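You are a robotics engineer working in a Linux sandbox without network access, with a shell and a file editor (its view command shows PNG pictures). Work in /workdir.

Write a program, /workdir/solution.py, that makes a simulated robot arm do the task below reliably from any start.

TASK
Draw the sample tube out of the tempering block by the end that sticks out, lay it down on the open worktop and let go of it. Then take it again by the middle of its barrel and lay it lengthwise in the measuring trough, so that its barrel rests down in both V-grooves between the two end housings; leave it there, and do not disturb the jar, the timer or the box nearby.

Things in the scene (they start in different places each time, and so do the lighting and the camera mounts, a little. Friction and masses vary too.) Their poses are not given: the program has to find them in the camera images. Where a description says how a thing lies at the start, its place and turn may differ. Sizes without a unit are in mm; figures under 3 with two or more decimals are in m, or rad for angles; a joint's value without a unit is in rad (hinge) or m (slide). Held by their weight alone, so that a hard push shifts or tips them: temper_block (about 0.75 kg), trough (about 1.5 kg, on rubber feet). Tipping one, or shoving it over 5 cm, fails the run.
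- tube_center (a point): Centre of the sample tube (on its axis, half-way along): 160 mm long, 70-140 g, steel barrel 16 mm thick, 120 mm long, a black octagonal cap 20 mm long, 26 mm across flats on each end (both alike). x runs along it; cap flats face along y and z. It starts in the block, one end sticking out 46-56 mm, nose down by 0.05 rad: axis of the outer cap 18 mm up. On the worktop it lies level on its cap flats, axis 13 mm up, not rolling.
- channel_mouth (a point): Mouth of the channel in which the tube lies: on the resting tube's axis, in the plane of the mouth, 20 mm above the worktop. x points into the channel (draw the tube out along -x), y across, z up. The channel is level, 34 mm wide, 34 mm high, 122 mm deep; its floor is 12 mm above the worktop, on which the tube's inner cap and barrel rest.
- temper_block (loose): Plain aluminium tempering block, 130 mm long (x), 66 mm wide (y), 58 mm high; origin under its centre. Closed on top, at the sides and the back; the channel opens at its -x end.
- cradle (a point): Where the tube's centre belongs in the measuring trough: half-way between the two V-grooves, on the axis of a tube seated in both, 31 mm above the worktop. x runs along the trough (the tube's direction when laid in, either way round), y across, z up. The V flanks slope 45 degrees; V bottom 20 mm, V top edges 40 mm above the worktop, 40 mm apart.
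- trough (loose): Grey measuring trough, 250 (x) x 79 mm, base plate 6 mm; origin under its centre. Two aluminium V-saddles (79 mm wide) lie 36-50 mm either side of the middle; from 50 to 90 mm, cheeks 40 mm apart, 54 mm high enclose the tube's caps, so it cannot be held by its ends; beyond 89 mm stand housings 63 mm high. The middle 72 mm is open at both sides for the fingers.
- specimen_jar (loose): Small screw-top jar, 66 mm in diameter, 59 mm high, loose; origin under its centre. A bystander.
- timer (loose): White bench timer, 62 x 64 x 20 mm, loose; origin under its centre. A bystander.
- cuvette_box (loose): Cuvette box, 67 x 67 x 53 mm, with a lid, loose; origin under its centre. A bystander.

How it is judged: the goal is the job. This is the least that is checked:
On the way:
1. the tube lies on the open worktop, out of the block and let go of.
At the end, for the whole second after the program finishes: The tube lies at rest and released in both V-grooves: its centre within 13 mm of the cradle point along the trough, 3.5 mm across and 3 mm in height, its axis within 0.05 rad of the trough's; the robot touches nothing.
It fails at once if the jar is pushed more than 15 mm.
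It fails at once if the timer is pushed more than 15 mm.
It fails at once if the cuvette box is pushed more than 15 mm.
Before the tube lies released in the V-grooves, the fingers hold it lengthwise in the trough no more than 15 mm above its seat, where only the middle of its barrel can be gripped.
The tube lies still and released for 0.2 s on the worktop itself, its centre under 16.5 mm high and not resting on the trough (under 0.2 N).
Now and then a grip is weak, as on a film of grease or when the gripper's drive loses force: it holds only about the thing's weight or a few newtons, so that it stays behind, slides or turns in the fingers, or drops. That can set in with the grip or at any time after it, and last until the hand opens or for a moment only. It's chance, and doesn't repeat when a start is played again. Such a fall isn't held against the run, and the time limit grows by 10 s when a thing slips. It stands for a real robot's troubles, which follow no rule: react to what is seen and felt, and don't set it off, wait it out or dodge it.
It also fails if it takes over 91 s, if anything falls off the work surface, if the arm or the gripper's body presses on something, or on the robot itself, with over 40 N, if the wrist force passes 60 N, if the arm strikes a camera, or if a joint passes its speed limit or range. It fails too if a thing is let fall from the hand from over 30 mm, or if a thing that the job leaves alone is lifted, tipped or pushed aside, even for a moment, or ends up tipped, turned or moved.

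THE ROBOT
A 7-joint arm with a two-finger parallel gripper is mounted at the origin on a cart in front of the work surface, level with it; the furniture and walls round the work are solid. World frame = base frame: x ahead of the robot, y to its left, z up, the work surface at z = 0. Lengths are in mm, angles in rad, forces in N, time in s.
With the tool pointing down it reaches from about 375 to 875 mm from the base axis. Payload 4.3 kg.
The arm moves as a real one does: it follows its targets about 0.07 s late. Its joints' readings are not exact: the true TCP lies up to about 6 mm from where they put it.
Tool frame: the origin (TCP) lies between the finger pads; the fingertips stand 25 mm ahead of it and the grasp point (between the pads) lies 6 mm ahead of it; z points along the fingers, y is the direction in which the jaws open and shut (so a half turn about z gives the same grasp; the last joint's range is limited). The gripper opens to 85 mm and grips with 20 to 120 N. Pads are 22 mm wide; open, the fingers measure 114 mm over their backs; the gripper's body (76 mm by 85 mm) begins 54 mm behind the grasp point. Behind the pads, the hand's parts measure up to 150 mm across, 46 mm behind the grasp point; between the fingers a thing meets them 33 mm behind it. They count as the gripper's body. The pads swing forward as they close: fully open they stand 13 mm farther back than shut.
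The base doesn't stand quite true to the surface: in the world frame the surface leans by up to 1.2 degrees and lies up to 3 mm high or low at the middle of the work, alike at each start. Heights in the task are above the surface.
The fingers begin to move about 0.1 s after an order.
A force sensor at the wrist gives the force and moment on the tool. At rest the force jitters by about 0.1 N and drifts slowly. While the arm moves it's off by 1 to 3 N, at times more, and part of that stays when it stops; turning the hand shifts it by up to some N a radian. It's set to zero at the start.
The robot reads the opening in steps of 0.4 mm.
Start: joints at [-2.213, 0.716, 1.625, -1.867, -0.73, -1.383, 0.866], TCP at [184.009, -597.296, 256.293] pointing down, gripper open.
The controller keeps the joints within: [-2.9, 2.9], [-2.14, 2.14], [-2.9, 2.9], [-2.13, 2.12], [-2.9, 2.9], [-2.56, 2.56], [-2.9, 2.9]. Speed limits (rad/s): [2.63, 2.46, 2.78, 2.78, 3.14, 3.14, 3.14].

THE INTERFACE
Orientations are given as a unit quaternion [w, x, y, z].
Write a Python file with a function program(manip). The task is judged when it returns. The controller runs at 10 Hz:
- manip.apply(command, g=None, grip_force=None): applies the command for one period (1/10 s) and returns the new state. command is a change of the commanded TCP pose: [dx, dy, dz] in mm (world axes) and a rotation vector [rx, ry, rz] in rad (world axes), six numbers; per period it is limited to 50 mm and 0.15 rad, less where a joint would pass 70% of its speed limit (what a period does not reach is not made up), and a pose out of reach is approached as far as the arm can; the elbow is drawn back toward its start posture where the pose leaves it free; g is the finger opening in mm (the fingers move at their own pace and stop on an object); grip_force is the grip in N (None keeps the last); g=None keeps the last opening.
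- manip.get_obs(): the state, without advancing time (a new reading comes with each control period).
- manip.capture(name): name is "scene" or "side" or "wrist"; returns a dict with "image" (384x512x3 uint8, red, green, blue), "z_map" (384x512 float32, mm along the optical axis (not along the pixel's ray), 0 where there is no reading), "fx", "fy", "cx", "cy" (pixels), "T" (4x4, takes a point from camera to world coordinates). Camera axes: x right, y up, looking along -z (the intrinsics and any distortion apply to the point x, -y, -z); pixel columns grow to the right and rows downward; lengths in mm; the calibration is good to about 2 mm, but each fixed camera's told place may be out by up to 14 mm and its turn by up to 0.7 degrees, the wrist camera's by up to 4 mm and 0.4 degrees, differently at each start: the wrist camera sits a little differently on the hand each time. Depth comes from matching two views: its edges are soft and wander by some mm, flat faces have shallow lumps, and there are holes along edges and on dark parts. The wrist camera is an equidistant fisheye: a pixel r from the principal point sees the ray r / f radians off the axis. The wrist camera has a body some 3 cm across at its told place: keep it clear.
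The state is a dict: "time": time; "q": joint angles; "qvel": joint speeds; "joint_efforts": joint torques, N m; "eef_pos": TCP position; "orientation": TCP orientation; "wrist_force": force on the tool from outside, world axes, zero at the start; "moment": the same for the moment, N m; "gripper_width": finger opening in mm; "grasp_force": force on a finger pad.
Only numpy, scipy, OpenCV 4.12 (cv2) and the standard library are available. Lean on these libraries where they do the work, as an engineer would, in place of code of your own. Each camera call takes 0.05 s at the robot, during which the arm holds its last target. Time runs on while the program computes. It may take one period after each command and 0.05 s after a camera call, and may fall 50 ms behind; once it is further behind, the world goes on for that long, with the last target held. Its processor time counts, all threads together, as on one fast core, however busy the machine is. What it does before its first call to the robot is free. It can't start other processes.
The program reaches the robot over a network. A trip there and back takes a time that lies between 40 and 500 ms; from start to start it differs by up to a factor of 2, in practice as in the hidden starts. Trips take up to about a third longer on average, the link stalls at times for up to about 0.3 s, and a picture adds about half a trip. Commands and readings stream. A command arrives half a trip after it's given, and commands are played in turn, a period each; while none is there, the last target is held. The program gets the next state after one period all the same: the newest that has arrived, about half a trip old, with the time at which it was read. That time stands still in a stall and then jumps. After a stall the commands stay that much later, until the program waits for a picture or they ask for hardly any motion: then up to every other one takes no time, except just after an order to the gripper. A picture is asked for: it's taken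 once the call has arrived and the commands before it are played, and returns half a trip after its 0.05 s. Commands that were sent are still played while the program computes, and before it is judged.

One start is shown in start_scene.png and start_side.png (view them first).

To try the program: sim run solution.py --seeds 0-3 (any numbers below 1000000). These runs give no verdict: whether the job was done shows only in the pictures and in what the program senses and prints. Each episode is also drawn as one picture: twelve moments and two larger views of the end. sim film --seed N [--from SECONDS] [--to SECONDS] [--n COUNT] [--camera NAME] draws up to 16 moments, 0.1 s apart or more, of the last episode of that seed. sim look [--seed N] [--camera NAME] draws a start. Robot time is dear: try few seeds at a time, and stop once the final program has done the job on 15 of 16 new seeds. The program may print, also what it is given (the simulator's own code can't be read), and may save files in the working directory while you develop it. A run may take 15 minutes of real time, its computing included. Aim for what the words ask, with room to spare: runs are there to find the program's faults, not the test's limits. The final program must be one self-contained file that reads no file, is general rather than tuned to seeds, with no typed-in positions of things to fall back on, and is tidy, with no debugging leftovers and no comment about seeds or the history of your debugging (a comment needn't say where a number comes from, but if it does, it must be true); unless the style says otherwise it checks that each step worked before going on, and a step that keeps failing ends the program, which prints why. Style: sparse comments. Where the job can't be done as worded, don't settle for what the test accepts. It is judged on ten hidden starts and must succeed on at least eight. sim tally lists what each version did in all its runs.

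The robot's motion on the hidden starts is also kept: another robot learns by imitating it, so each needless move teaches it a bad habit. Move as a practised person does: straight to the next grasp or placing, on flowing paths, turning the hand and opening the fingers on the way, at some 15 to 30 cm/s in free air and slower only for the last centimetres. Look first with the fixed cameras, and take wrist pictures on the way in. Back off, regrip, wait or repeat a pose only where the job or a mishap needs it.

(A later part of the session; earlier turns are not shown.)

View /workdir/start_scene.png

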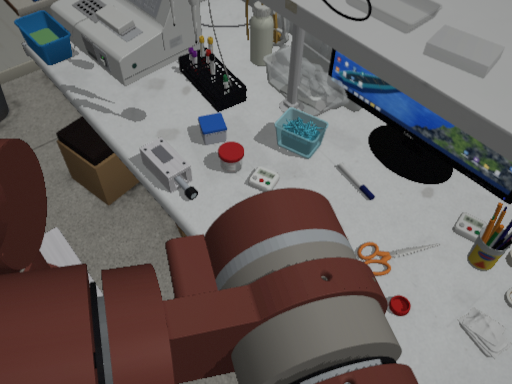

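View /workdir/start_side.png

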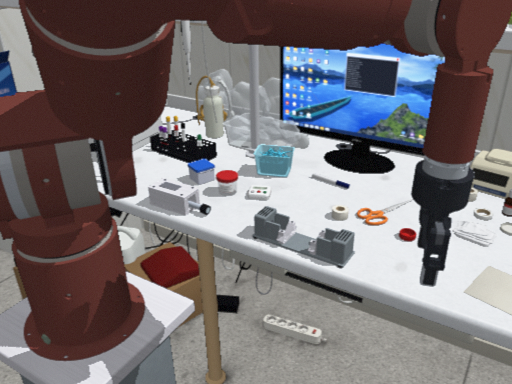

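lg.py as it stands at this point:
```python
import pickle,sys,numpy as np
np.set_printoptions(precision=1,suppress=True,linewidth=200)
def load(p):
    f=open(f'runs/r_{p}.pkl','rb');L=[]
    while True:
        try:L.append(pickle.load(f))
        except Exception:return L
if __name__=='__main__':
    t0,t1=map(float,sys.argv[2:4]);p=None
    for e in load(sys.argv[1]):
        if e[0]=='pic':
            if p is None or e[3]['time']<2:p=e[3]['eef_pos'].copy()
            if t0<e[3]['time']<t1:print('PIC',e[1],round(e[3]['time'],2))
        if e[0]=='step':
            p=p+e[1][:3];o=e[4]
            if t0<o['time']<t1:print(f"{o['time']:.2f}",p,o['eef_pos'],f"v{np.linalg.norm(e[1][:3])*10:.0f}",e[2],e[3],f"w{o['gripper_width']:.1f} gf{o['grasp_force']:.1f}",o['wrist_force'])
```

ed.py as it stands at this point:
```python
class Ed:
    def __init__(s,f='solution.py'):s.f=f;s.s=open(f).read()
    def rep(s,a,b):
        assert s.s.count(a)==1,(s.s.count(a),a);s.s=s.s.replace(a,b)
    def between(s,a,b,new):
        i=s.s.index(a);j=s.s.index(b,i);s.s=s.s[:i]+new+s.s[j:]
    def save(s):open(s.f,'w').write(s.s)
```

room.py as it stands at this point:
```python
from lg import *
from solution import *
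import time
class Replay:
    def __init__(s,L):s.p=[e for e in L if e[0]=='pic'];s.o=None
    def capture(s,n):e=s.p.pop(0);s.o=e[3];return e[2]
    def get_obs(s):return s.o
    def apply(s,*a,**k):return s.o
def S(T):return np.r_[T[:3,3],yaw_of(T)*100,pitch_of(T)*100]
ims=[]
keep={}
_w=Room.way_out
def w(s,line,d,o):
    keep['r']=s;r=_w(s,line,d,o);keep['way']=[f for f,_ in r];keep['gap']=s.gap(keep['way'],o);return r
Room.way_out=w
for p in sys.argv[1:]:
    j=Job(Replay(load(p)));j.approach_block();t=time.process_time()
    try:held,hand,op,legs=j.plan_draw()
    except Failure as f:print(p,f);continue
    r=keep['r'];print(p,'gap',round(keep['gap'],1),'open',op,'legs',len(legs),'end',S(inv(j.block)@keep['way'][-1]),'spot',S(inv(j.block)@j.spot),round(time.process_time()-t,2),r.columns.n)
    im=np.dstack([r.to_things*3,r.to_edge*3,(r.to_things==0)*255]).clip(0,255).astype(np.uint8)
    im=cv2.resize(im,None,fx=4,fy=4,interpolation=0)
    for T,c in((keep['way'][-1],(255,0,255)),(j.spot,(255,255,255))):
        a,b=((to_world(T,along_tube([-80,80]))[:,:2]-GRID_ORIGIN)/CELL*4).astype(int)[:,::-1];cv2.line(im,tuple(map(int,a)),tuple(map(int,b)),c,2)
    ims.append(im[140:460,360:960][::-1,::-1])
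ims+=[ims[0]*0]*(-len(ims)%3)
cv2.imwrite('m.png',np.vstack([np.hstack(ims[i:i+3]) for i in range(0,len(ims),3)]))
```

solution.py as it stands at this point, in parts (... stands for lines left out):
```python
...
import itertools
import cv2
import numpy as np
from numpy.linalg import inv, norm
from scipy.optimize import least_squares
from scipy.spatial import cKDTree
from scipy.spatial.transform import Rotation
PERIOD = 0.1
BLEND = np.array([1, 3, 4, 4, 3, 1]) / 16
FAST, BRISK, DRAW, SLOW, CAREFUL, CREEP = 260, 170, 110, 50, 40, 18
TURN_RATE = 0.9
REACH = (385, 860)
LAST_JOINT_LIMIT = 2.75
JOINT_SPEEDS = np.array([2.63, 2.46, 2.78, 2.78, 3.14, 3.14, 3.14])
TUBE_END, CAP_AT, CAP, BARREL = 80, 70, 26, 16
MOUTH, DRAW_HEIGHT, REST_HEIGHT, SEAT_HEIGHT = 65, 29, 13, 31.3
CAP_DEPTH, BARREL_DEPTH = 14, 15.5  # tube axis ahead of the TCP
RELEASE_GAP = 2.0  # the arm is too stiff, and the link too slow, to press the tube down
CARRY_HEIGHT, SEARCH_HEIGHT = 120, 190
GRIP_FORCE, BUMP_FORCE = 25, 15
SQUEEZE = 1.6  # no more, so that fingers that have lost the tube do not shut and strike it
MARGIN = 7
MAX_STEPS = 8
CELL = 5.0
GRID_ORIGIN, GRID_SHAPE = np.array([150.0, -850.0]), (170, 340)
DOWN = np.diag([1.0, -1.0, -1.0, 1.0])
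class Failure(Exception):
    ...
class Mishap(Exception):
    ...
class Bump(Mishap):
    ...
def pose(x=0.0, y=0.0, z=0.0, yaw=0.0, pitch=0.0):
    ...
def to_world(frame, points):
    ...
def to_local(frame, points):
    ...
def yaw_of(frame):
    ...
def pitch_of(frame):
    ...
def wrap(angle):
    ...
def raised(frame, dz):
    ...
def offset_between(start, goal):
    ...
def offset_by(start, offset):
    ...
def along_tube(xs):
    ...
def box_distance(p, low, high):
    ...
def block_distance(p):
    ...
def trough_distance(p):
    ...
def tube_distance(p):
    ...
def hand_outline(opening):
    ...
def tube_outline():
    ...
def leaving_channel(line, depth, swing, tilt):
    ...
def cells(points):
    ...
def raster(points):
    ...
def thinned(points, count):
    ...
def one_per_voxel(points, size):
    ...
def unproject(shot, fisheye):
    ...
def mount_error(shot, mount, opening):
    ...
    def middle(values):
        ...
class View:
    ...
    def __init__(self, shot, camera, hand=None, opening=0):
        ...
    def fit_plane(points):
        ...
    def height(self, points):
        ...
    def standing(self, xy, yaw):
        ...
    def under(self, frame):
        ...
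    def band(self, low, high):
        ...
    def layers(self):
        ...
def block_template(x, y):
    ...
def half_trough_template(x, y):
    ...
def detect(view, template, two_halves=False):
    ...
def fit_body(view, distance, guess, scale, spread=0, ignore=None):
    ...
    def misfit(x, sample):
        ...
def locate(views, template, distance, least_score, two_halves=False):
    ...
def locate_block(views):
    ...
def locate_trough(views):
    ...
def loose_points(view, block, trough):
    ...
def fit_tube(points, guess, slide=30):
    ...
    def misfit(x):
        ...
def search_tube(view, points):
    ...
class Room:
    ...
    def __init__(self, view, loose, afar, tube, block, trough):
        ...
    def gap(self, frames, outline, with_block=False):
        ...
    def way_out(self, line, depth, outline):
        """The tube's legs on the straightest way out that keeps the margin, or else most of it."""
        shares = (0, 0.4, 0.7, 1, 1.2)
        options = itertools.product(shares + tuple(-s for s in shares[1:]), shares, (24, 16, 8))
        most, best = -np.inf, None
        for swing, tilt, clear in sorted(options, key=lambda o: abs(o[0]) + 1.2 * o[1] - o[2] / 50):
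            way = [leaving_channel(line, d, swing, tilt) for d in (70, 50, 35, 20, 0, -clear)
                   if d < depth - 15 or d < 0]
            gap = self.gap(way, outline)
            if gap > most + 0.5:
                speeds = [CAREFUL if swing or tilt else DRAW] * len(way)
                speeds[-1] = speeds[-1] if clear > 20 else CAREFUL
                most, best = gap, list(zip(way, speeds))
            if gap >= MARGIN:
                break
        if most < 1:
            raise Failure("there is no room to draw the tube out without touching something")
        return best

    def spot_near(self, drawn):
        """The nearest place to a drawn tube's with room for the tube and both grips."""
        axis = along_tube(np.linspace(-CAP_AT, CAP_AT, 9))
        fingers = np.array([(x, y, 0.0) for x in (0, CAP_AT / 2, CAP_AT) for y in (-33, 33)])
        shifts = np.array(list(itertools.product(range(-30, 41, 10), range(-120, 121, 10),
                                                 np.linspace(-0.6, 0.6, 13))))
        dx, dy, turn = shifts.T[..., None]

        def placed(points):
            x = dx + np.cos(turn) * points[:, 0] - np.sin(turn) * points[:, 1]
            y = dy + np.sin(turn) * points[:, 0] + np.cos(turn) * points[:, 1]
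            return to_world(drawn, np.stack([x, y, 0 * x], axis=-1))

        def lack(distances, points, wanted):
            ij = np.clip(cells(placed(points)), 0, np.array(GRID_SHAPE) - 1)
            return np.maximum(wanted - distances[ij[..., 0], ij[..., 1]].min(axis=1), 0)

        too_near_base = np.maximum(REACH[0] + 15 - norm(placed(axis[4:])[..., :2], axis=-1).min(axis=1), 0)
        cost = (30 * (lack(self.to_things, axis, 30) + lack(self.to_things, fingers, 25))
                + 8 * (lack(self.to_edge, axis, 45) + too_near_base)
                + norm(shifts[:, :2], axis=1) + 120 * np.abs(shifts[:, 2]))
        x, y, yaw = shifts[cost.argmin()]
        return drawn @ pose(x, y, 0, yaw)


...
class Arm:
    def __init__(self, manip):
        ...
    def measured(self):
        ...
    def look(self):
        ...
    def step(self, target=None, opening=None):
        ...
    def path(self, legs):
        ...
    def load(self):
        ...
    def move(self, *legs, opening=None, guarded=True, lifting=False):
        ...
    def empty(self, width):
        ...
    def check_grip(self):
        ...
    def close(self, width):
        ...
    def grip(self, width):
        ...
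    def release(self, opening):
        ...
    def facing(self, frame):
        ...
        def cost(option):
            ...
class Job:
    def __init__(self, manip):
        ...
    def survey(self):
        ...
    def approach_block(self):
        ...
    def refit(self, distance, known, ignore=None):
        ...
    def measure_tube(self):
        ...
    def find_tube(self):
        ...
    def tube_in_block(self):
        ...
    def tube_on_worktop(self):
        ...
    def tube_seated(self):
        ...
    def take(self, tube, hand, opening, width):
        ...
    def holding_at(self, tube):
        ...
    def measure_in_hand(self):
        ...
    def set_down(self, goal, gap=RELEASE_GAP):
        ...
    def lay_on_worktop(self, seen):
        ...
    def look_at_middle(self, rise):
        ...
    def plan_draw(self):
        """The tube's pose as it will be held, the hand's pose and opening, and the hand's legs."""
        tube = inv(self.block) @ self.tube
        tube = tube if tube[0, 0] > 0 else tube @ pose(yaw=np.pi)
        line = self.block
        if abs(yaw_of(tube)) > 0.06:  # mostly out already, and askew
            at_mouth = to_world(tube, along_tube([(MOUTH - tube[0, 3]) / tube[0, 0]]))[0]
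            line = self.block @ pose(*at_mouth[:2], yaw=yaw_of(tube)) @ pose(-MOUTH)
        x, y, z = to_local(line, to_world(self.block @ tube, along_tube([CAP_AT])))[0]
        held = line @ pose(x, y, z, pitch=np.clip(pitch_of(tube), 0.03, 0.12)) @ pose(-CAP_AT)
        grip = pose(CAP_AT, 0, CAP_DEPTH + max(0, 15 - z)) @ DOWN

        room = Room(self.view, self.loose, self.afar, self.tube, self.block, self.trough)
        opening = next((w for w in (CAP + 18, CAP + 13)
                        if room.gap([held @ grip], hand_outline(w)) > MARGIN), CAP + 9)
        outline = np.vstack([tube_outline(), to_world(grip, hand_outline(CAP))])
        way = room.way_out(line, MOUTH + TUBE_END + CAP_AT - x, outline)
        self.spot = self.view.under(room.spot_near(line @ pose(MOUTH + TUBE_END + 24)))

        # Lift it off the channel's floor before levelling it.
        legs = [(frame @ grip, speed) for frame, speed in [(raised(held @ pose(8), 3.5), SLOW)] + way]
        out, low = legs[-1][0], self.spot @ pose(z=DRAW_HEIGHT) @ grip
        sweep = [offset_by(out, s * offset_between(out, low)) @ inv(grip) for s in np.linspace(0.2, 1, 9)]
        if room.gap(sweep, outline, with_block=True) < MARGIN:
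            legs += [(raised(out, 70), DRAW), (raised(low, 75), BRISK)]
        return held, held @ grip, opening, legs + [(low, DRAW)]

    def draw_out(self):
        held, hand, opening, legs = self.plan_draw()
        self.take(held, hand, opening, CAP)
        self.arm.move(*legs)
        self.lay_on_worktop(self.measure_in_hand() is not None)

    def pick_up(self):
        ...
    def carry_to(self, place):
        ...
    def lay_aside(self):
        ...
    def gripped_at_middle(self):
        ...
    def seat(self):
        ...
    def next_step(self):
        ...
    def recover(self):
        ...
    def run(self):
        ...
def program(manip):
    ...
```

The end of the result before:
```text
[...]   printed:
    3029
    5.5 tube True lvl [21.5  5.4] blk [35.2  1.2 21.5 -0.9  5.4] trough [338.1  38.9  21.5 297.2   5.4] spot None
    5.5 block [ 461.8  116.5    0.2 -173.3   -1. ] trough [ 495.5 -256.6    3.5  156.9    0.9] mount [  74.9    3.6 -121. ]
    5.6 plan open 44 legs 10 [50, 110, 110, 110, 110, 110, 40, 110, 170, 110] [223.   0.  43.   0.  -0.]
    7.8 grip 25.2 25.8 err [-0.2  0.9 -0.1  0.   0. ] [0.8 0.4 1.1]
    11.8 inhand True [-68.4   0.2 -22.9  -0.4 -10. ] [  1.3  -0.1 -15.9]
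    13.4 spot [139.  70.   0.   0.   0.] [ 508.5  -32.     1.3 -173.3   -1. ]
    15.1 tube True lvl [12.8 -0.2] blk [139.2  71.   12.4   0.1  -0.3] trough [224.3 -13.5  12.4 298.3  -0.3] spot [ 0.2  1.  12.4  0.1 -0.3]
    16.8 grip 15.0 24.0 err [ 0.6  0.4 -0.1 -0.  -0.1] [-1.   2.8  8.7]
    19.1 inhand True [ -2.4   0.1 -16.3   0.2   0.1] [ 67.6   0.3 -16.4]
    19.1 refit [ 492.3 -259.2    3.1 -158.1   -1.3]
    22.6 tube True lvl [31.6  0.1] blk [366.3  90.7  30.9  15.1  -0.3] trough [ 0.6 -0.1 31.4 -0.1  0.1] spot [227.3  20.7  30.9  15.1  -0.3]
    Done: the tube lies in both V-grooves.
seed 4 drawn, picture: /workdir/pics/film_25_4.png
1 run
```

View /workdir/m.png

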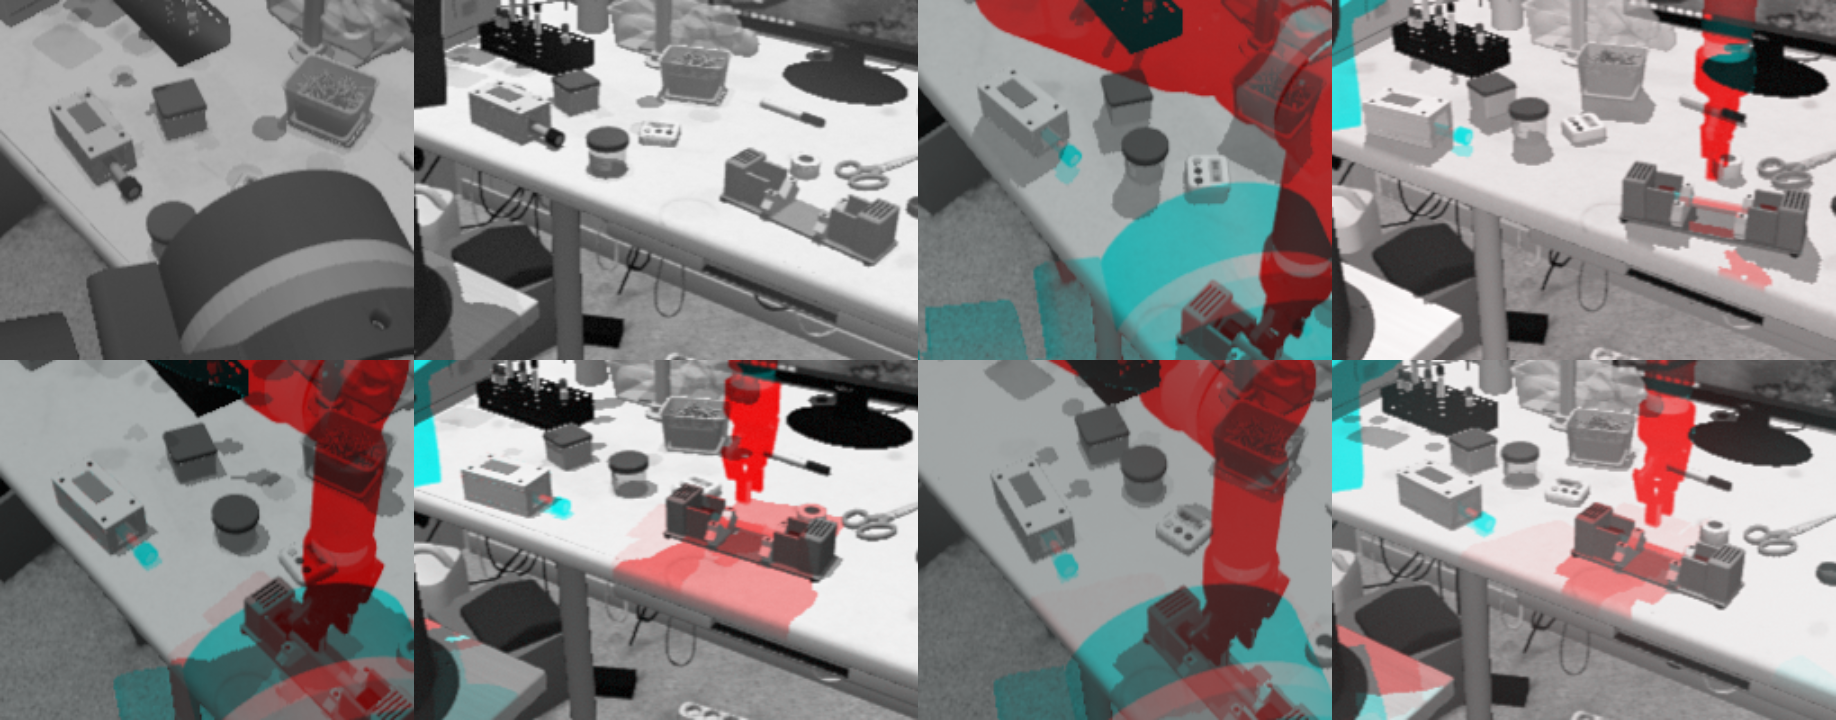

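```bash
cd /workdir; python lg.py 2967 8.3 17 ; python lg.py 3029 8 12|cut -c1-120; sim film --seed 7 --from 9 --to 16.1 --n 12 --camera side; sim film --seed 7 --from 9 --to 16.1 --n 12 --camera wrist
```

```text
8.36 [467.3  73.   31.5] [468.3  73.   31.5] v0 24.4 25 w25.6 gf21.4 [ 0.4 -0.5  0.3]
8.47 [467.3  72.7  31.6] [468.3  73.   31.5] v3 None 25 w25.2 gf25.7 [-0.  -0.4  0.7]
8.57 [467.1  71.6  32. ] [468.3  73.   31.5] v12 None 25 w25.2 gf25.7 [-0.3 -0.5  1. ]
8.68 [466.6  69.5  32.9] [468.3  73.   31.5] v22 None 25 w25.2 gf25.7 [-0.  -0.4  0.7]
8.78 [465.7  66.9  34.4] [468.3  73.   31.5] v31 None 25 w25.2 gf25.7 [-0.2 -0.3  0.5]
8.88 [464.1  64.2  36.4] [468.3  72.8  31.5] v38 None 25 w25.2 gf25.7 [ 0.3 -0.1  0.7]
8.97 [462.2  61.8  38.9] [467.9  70.7  31.8] v39 None 25 w25.2 gf25.6 [ 0.7  0.7 -0.1]
9.07 [460.   59.8  41.5] [466.2  66.5  33.2] v40 None 25 w25.2 gf25.6 [ 0.2  0.6 -0.6]
9.18 [457.7  58.   44.2] [464.1  62.8  35.7] v40 None 25 w25.2 gf25.5 [ 0.4 -0.3 -1.2]
9.28 [455.4  56.1  46.9] [460.6  60.3  38.5] v40 None 25 w25.2 gf25.5 [-0.2 -0.5 -1.5]
9.38 [453.2  54.3  49.6] [458.   59.1  41.4] v40 None 25 w25.2 gf25.5 [-0.6 -0.  -0.7]
9.47 [450.9  52.5  52.3] [457.1  58.1  44.5] v40 None 25 w25.2 gf25.5 [-0.3 -0.1 -0.9]
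9.57 [448.6  50.6  55. ] [455.9  56.9  47.5] v40 None 25 w25.2 gf25.5 [ 0.2  0.7 -1.1]
9.68 [446.4  48.7  57.6] [453.7  55.1  50.4] v40 None 25 w25.2 gf25.5 [ 0.1 -0.1 -0.6]
9.76 [444.1  46.6  60. ] [451.8  53.3  53. ] v39 None 25 w25.2 gf25.5 [ 0.1 -0.1 -1. ]
9.88 [441.9  44.2  62.2] [449.5  50.8  56.4] v39 None 25 w25.2 gf25.5 [ 0.4 -0.2 -0.5]
9.97 [439.7  41.6  64.2] [447.2  48.8  58.7] v39 None 25 w25.2 gf25.5 [ 0.2  0.  -1.1]
10.07 [437.5  38.8  65.9] [444.6  46.7  60.5] v40 None 25 w25.2 gf25.5 [-0.5  0.  -1.2]
10.18 [435.3  36.   67.7] [442.2  44.5  62.3] v39 None 25 w25.2 gf25.5 [ 0.8 -0.4 -1.4]
10.27 [433.   33.6  69.7] [440.1  42.   64. ] v39 None 25 w25.2 gf25.5 [ 1.1  0.2 -0.7]
10.37 [430.5  31.6  71.8] [437.9  39.1  65.8] v38 None 25 w25.2 gf25.5 [ 0.4 -0.1 -0.8]
10.46 [427.9  30.   74.2] [435.8  36.3  67.5] v39 None 25 w25.2 gf25.5 [ 0.8 -0.1 -0.7]
10.57 [425.3  28.7  76.7] [433.2  33.3  69.6] v39 None 25 w25.2 gf25.5 [ 0.6 -0.2 -0.5]
10.68 [422.8  27.2  79. ] [430.6  31.   72. ] v37 None 25 w25.2 gf25.5 [ 0.4  0.  -0.4]
10.78 [420.9  25.   80.7] [428.2  29.5  74.4] v34 None 25 w25.2 gf25.5 [ 0.3 -0.4 -0.6]
10.87 [419.5  22.2  81.8] [426.1  28.4  76.8] v33 None 25 w25.2 gf25.5 [ 0.3 -0.3 -0.9]
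10.97 [418.6  18.7  82.3] [423.9  27.   79.3] v36 None 25 w25.2 gf25.5 [ 0.3  0.3 -1.2]
11.07 [417.9  15.   82.6] [421.9  25.2  80.9] v38 None 25 w25.2 gf25.5 [ 0.4  0.3 -0.9]
11.17 [416.9  11.2  83.1] [420.3  22.9  81.7] v39 None 25 w25.2 gf25.5 [-0.5 -0.5 -0.7]
11.27 [415.6   7.6  83.8] [419.9  20.8  82.4] v39 None 25 w25.2 gf25.5 [-0.1 -0.1 -0.5]
11.37 [414.1   4.1  84.8] [420.   18.1  82.8] v39 None 25 w25.2 gf25.5 [ 0.2 -0.  -1.1]
11.37 [412.5   0.7  85.9] [420.   18.1  82.8] v40 None 25 w25.2 gf25.5 [ 0.2 -0.  -1.1]
11.37 [410.8  -2.7  87. ] [420.   18.1  82.8] v40 None 25 w25.2 gf25.5 [ 0.2 -0.  -1.1]
11.68 [409.1  -6.1  88.1] [414.2   6.2  83.5] v40 None 25 w25.2 gf25.5 [ 0.7 -0.9 -0.7]
11.77 [407.4  -9.6  89.2] [414.5   6.4  83.9] v40 None 25 w25.2 gf25.5 [ 0.7 -0.8 -0.9]
11.87 [405.7 -13.   90.3] [415.1   6.4  84.2] v40 None 25 w25.2 gf25.5 [-0.   0.3 -1. ]
11.93 [404.  -16.4  91.5] [414.9   5.3  84.6] v40 None 25 w25.2 gf25.5 [ 0.7  0.1 -1. ]
12.07 [402.3 -19.9  92.6] [411.4  -1.3  86.7] v40 None 25 w25.2 gf25.5 [ 0.1 -0.7 -0.8]
12.18 [400.7 -23.2  93.9] [409.3  -5.9  88.2] v40 None 25 w25.2 gf25.5 [-0.4 -0.3 -1. ]
12.27 [399.2 -26.1  96.4] [408.2  -8.9  89.2] v41 None 25 w25.2 gf25.5 [ 0.5 -0.1 -1. ]
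12.37 [398.2 -28.3 101. ] [407.  -12.1  90.3] v52 None 25 w25.2 gf25.5 [-0.4  0.2 -0.6]
12.46 [397.5 -29.7 108.1] [405.5 -15.5  91.3] v72 None 25 w25.2 gf25.5 [-0.1 -0.2 -0.7]
12.57 [397.2 -30.3 117.4] [403.4 -19.6  92.6] v93 None 25 w25.2 gf25.5 [-0.2 -0.  -0.8]
12.68 [397.1 -30.4 127.9] [401.3 -22.8  93.7] v106 None 25 w25.2 gf25.5 [ 0.5  0.6 -0.7]
12.78 [397.2 -30.4 138.9] [399.8 -25.8  95.6] v109 None 25 w25.2 gf25.5 [-0.1 -0.3 -1.1]
12.85 [398.2 -30.5 148.7] [399.8 -27.3  97.8] v99 None 25 w25.2 gf25.5 [ 0.1  0.3 -1.6]
12.97 [402.2 -30.9 155.3] [398.4 -29.4 104.6] v78 None 25 w25.2 gf25.5 [-0.1  0.3 -1. ]
13.07 [410.2 -31.8 157.7] [395.2 -30.9 114.1] v83 None 25 w25.2 gf25.5 [ 0.2 -0.5 -0.9]
13.18 [422.  -33.  155.9] [393.2 -31.4 124.5] v121 None 25 w25.2 gf25.5 [ 0.  -0.5 -1.2]
13.28 [436.8 -34.6 151. ] [394.7 -31.4 136.2] v156 None 25 w25.2 gf25.5 [-0.1 -0.6 -0.9]
13.38 [452.5 -36.2 145.1] [397.9 -30.8 147.3] v169 None 25 w25.2 gf25.5 [-0.1 -0.8 -0.5]
13.47 [468.3 -37.9 139.1] [401.5 -31.8 155.7] v169 None 25 w25.2 gf25.5 [-0.  -0.1 -0.6]
13.57 [484.  -39.6 133.1] [407.8 -33.  159.5] v169 None 25 w25.2 gf25.5 [-0.1 -0.2 -0.7]
13.66 [498.9 -41.1 126.9] [414.3 -34.2 159.5] v162 None 25 w25.2 gf25.5 [-1.  -0.6 -1. ]
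13.77 [511.1 -42.4 119.9] [428.9 -35.5 156.4] v142 None 25 w25.2 gf25.5 [-0.1 -0.6 -0.5]
13.86 [519.6 -43.3 111.6] [443.8 -37.1 151.7] v118 None 25 w25.2 gf25.5 [-0.2 -0.1 -1.3]
13.97 [524.1 -43.8 102.1] [461.9 -39.7 144.3] v105 None 25 w25.2 gf25.5 [ 0.2  0.1 -1.3]
14.04 [525.5 -43.9  91.6] [472.2 -41.  140. ] v106 None 25 w25.2 gf25.5 [-0.9 -1.  -1.2]
14.17 [525.6 -43.9  80.7] [491.5 -43.3 132.3] v109 None 25 w25.2 gf25.5 [-0.2 -0.6 -0.1]
14.25 [525.6 -43.9  69.8] [503.5 -44.7 127. ] v109 None 25 w25.2 gf25.5 [-0.1 -0.8 -0.5]
14.37 [525.6 -43.9  59.5] [516.3 -45.6 118.2] v103 None 25 w25.2 gf25.5 [ 0.6  0.1 -1.5]
14.47 [525.6 -43.9  51.3] [523.2 -45.6 108.2] v82 None 25 w25.2 gf25.5 [-0.8 -0.3 -0.6]
14.57 [525.6 -43.9  45.8] [529.4 -46.2  99.4] v55 None 25 w25.2 gf25.5 [ 0.9 -0.2 -0.9]
14.68 [525.6 -43.9  43.1] [529.7 -45.3  86.3] v27 None 25 w25.2 gf25.5 [ 0.1 -0.2 -0.5]
14.78 [525.6 -43.9  42.4] [525.9 -44.   73.3] v7 None 25 w25.2 gf25.5 [-0.6 -0.  -0.4]
PIC wrist 15.38
15.50 [525.6 -43.9  42.1] [525.4 -43.9  41.9] v3 None 25 w25.2 gf25.5 [-0.1 -0.4 -0.7]
15.60 [525.7 -43.9  41.1] [525.4 -43.9  41.9] v10 None 25 w25.2 gf25.5 [-0.2 -0.3 -0.7]
15.69 [525.7 -43.9  39.2] [525.4 -43.9  41.9] v19 None 25 w25.2 gf25.5 [-0.3 -0.4 -0.8]
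15.80 [525.8 -43.8  36.8] [526.  -44.3  41.9] v24 None 25 w25.2 gf25.5 [-0.3  0.  -0.9]
15.90 [525.8 -43.8  34.3] [526.6 -44.3  41.6] v25 None 25 w25.2 gf25.5 [-0.2  0.2 -0.6]
16.00 [525.9 -43.7  32.3] [527.1 -43.9  41.1] v20 None 25 w25.2 gf25.5 [-0.1  0.2 -0.2]
8.10 [444.6   7.7  35. ] [446.3  12.3  33.6] v31 None 25 w25.2 gf25.8 [0.6 0.1 0.9]
8.19 [443.7   2.4  36.5] [446.3  12.1  33.6] v56 None 25 w25.2 gf25.8 [0.6 1.  0.7]
8.30 [442.4  -5.2  38.6] [446.2  11.7  33.6] v80 None 25 w25.2 gf25.7 [0.6 1.2 0.3]
8.38 [440.8 -14.3  40.9] [445.8  11.   33.7] v96 None 25 w25.2 gf25.7 [ 0.7  0.8 -0.6]
8.47 [439.1 -24.5  42.8] [444.5   8.3  34.5] v104 None 25 w25.2 gf25.6 [ 0.   1.1 -0.7]
8.58 [437.3 -34.9  44.1] [443.    1.4  36.7] v107 None 25 w25.2 gf25.6 [-0.3  0.1 -1.5]
8.69 [435.5 -45.5  44.7] [441.9  -9.5  39.9] v107 None 25 w25.2 gf25.5 [ 0.8  0.6 -1. ]
8.79 [433.8 -56.1  44.9] [440.5 -20.3  42.5] v108 None 25 w25.2 gf25.5 [ 0.2  0.6 -0.9]
8.89 [432.1 -66.7  45. ] [438.7 -30.6  44.2] v108 None 25 w25.2 gf25.5 [ 0.3  1.  -0.6]
8.99 [430.4 -77.   45.1] [437.  -40.9  45. ] v104 None 25 w25.2 gf25.5 [ 0.2  1.1 -1.3]
9.09 [428.9 -86.2  45.2] [435.6 -51.8  45.4] v93 None 25 w25.2 gf25.5 [ 0.4  0.3 -0.3]
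9.20 [427.7 -93.6  45.8] [433.7 -63.9  45.6] v75 None 25 w25.2 gf25.5 [-0.   0.8 -0.4]
9.29 [426.9 -98.6  48.1] [431.8 -73.5  45.6] v56 None 25 w25.2 gf25.5 [ 0.5  0.3 -0.9]
9.39 [ 426.4 -101.5   52.9] [429.9 -83.4  45.6] v56 None 25 w25.2 gf25.5 [ 0.5  0.6 -0.8]
9.49 [ 426.2 -102.7   60.3] [428.1 -91.9  45.6] v76 None 25 w25.2 gf25.5 [ 0.4  0.5 -0.8]
9.59 [ 426.1 -103.2   69.9] [425.7 -98.1  46.1] v96 None 25 w25.2 gf25.5 [-0.3  0.  -1. ]
9.69 [ 426.1 -103.2   80.5] [ 424.  -102.    49.2] v106 None 25 w25.2 gf25.2 [ 0.1  0.1 -0.7]
9.78 [ 426.4 -103.2   91.1] [ 423.1 -103.5   54.9] v106 None 25 w25.2 gf25.0 [ 0.3 -0.1 -0.9]
9.90 [ 428.2 -103.1  100.8] [ 422.5 -103.3   65.7] v99 None 25 w25.2 gf24.9 [-1.2  0.2 -1.2]
10.00 [ 433.5 -103.   108.5] [ 424.2 -103.3   77.1] v93 None 25 w25.2 gf24.9 [-0.5 -0.2 -1. ]
10.09 [ 442.9 -102.6  113.8] [ 426.3 -103.4   87.7] v108 None 25 w25.2 gf24.9 [-0.1 -0.1 -1.2]
10.18 [ 456.1 -102.1  116.9] [ 427.8 -103.5   97.3] v136 None 25 w25.2 gf24.9 [-0.1  0.9 -0.7]
10.29 [ 471.  -101.6  117.7] [ 430.7 -103.6  106.7] v149 None 25 w25.2 gf24.9 [-0.7  0.2 -0.6]
10.39 [ 483.5 -101.2  115.9] [ 437.7 -104.1  113.2] v127 None 25 w25.2 gf24.9 [-0.4  0.3 -1.6]
10.50 [ 492.  -100.9  111.1] [ 451.3 -104.6  118.6] v97 None 25 w25.2 gf24.9 [-0.8 -0.2 -1.2]
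10.60 [ 496.3 -100.7  103.4] [ 467.  -103.6  120.8] v88 None 25 w25.2 gf24.9 [-0.  -0.  -1.2]
10.70 [ 497.4 -100.7   93.5] [ 482.2 -102.3  119.9] v100 None 25 w25.2 gf24.9 [ 0.7 -0.  -1. ]
10.80 [ 497.4 -100.7   82.7] [ 493.3 -100.7  115.5] v107 None 25 w25.2 gf24.9 [ 1.6 -0.3 -0.4]
10.88 [ 497.4 -100.7   72. ] [495.8 -99.3 109. ] v108 None 25 w25.2 gf24.9 [-0.1  0.7 -0.5]
11.00 [ 497.4 -100.7   61.9] [500.5 -99.1  98.4] v101 None 25 w25.2 gf24.9 [ 1.   0.7 -0.6]
11.10 [ 497.4 -100.7   53.8] [ 501.4 -100.2   87.8] v81 None 25 w25.2 gf24.9 [ 0.3  0.9 -0.9]
11.18 [ 497.4 -100.7   48.4] [ 498.4 -101.    78.2] v54 None 25 w25.2 gf24.9 [ 0.  -0.5 -1.1]
11.29 [ 497.4 -100.7   45.7] [ 496.4 -101.4   66. ] v27 None 25 w25.2 gf24.9 [-0.1  0.3 -1.2]
11.39 [ 497.4 -100.7   45. ] [ 496.7 -101.1   56.4] v7 None 25 w25.2 gf24.9 [-0.3  0.6 -1.5]
PIC wrist 11.83
11.97 [ 497.5 -100.7   44.8] [ 497.2 -100.7   44.6] v3 None 25 w25.2 gf25.0 [ 0.4  0.2 -0.4]
picture: /workdir/pics/part_2_7.png
picture: /workdir/pics/part_3_7.png
```

View /workdir/pics/part_2_7.png

View /workdir/pics/part_3_7.png

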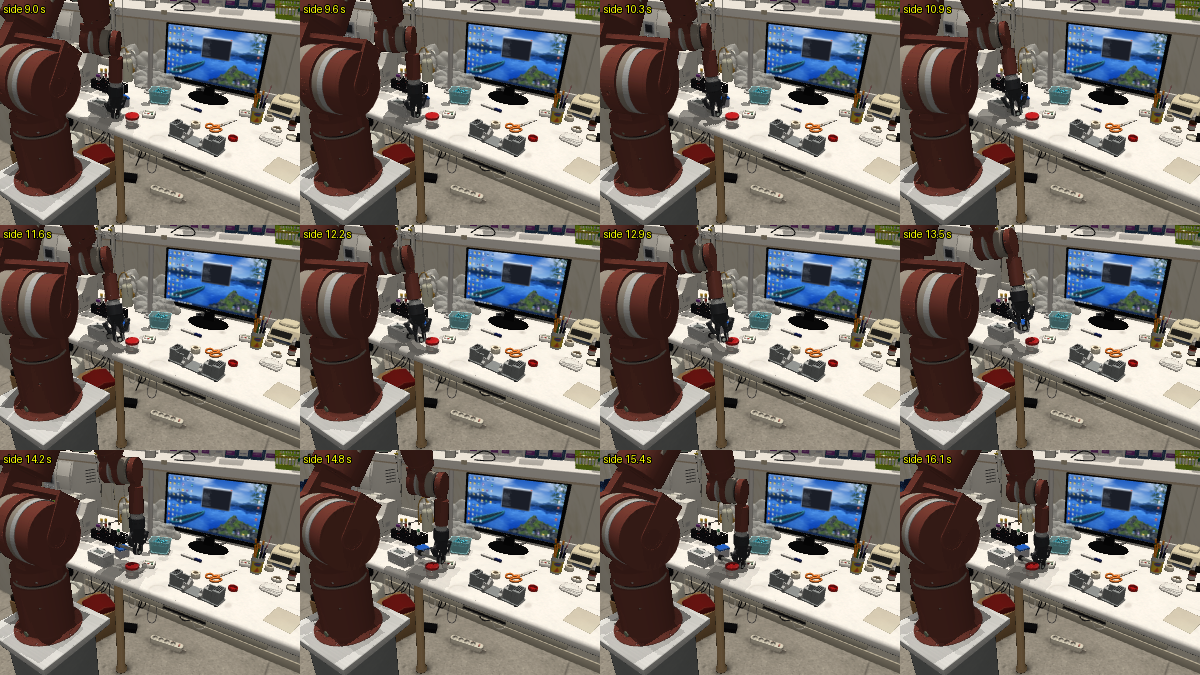

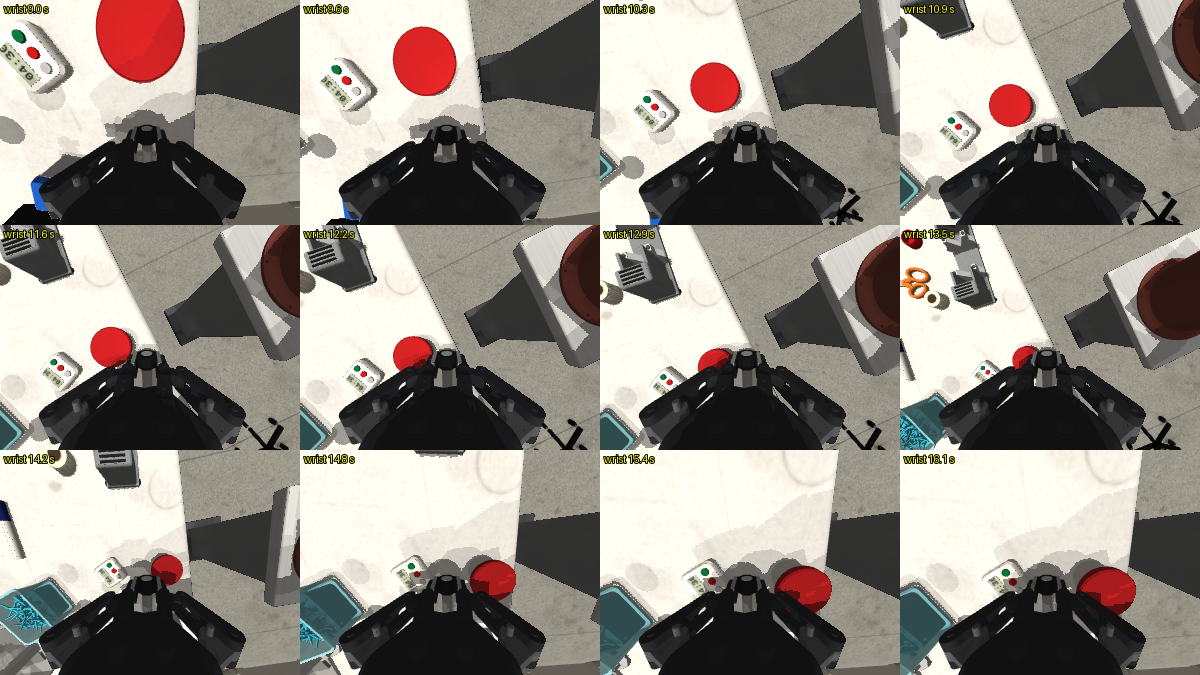

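```bash
cd /workdir; python - <<'E'
from ed import Ed
e=Ed()
e.rep("def spot_near(self, drawn):","def spot_near(self, drawn, least_turn):")
e.between("        shifts = np.array(list(","        dx, dy, turn = shifts","""        turns = np.arange(max(-10, np.ceil(least_turn / 0.15)), 11) * 0.15
        shifts = np.stack(np.meshgrid(np.arange(-30, 251, 10), np.arange(-160, 161, 10), turns), -1).reshape(-1, 3)
""")
e.between("        cost = (30 *","        x, y, yaw = shifts","""        crowded = np.maximum(lack(self.to_things, axis, 30), lack(self.to_things, fingers, 25))
        outlying = np.maximum(lack(self.to_edge, axis, 45), too_near_base)
        cost = 30 * crowded + 8 * outlying + norm(shifts[:, :2], axis=1) + 120 * np.abs(shifts[:, 2])
        cost[(crowded > 1) | (outlying > 15)] = np.inf
        if np.isinf(cost.min()):
            raise Failure("there is no open place on the worktop to lay the tube")
""")
e.rep("""        self.spot = self.view.under(room.spot_near(line @ pose(MOUTH + TUBE_END + 24)))
""","""        least_turn = min(self.arm.state["q"][6] + 0.2 - LAST_JOINT_LIMIT, 0)
        self.spot = self.view.under(room.spot_near(line @ pose(MOUTH + TUBE_END + 26), least_turn))
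""")
e.rep("shares, (24, 16, 8))","shares, (26, 16, 9))")
e.between("        legs = [(frame @ grip, speed) for","    def draw_out(",'''        legs = [(raised(held @ pose(8), 3.5), SLOW)] + way
        legs += room.way_across(way[-1][0], self.spot @ pose(z=DRAW_HEIGHT), outline)
        return held, held @ grip, opening, [(frame @ grip, speed) for frame, speed in legs]

''')
e.rep("    def spot_near(",'''    def way_across(self, start, goal, outline):
        """The tube's legs to over its place: low if there is room, or else over everything."""
        x, y, _ = to_local(start, goal[:3, 3])
        for corners in ([], [start @ pose(0, y)], [start @ pose(x)]):
            stops = [start] + corners + [goal]
            sweep = [offset_by(a, s * offset_between(a, b)) for a, b in zip(stops, stops[1:])
                     for s in np.linspace(0, 1, 13)[1:]]
            if self.gap(sweep, outline, with_block=True) > MARGIN - 1:
                return [(frame, SLOW if corners else DRAW) for frame in stops[1:]]
        return [(raised(start, 70), DRAW), (raised(goal, 75), BRISK), (goal, DRAW)]

    def spot_near(''')
e.save()
r=Ed('room.py');r.rep("'legs',len(legs)","'legs',[s for _,s in legs[7:]]");r.save()
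E
OMP_NUM_THREADS=1 python room.py 2967 3029 2986 3006 1847 1891 1770 1676 1675
```

View /workdir/m.png

```text
2967 gap 7.2 open 44 legs [110, 170, 110] end [163.1 -38.9  62.8 -34.6 -29.1] spot [271.  70.  -0.   0.   0.] 1.35 37253
3029 gap 18.8 open 44 legs [110, 170, 110] end [170.4 -13.9  29.  -11.9  -0. ] spot [141.  70.   0.   0.   0.] 0.33 22277
2986 gap 6.8 open 44 legs [110] end [170.4 -13.9  29.  -11.9   0. ] spot [171. -30.  -0.   0.  -0.] 0.42 59888
3006 gap 23.6 open 44 legs [110] end [171.   0.  29.   0.  -0.] spot [171.   0.   0.   0.   0.] 0.32 31560
1847 gap 67.4 open 44 legs [110] end [171.   0.  29.   0.  -0.] spot [171.  20.  -0.   0.   0.] 0.27 31580
1891 gap 58.6 open 44 legs [110] end [171.  -0.  29.  -0.  -0.] spot [171.  10.   0.   0.  -0.] 0.37 32925
1770 gap 79.5 open 44 legs [110] end [171.   0.  29.   0.  -0.] spot [171.   0.  -0.   0.   0.] 0.34 29267
1676 gap 43.3 open 44 legs [110] end [171.   0.  29.  -0.  -0.] spot [171.   0.   0.  -0.  -0.] 0.31 33089
1675 gap 177.9 open 44 legs [110] end [171.   0.  29.  -0.   0.] spot [171.   0.   0.   0.   0.] 0.34 60925
```

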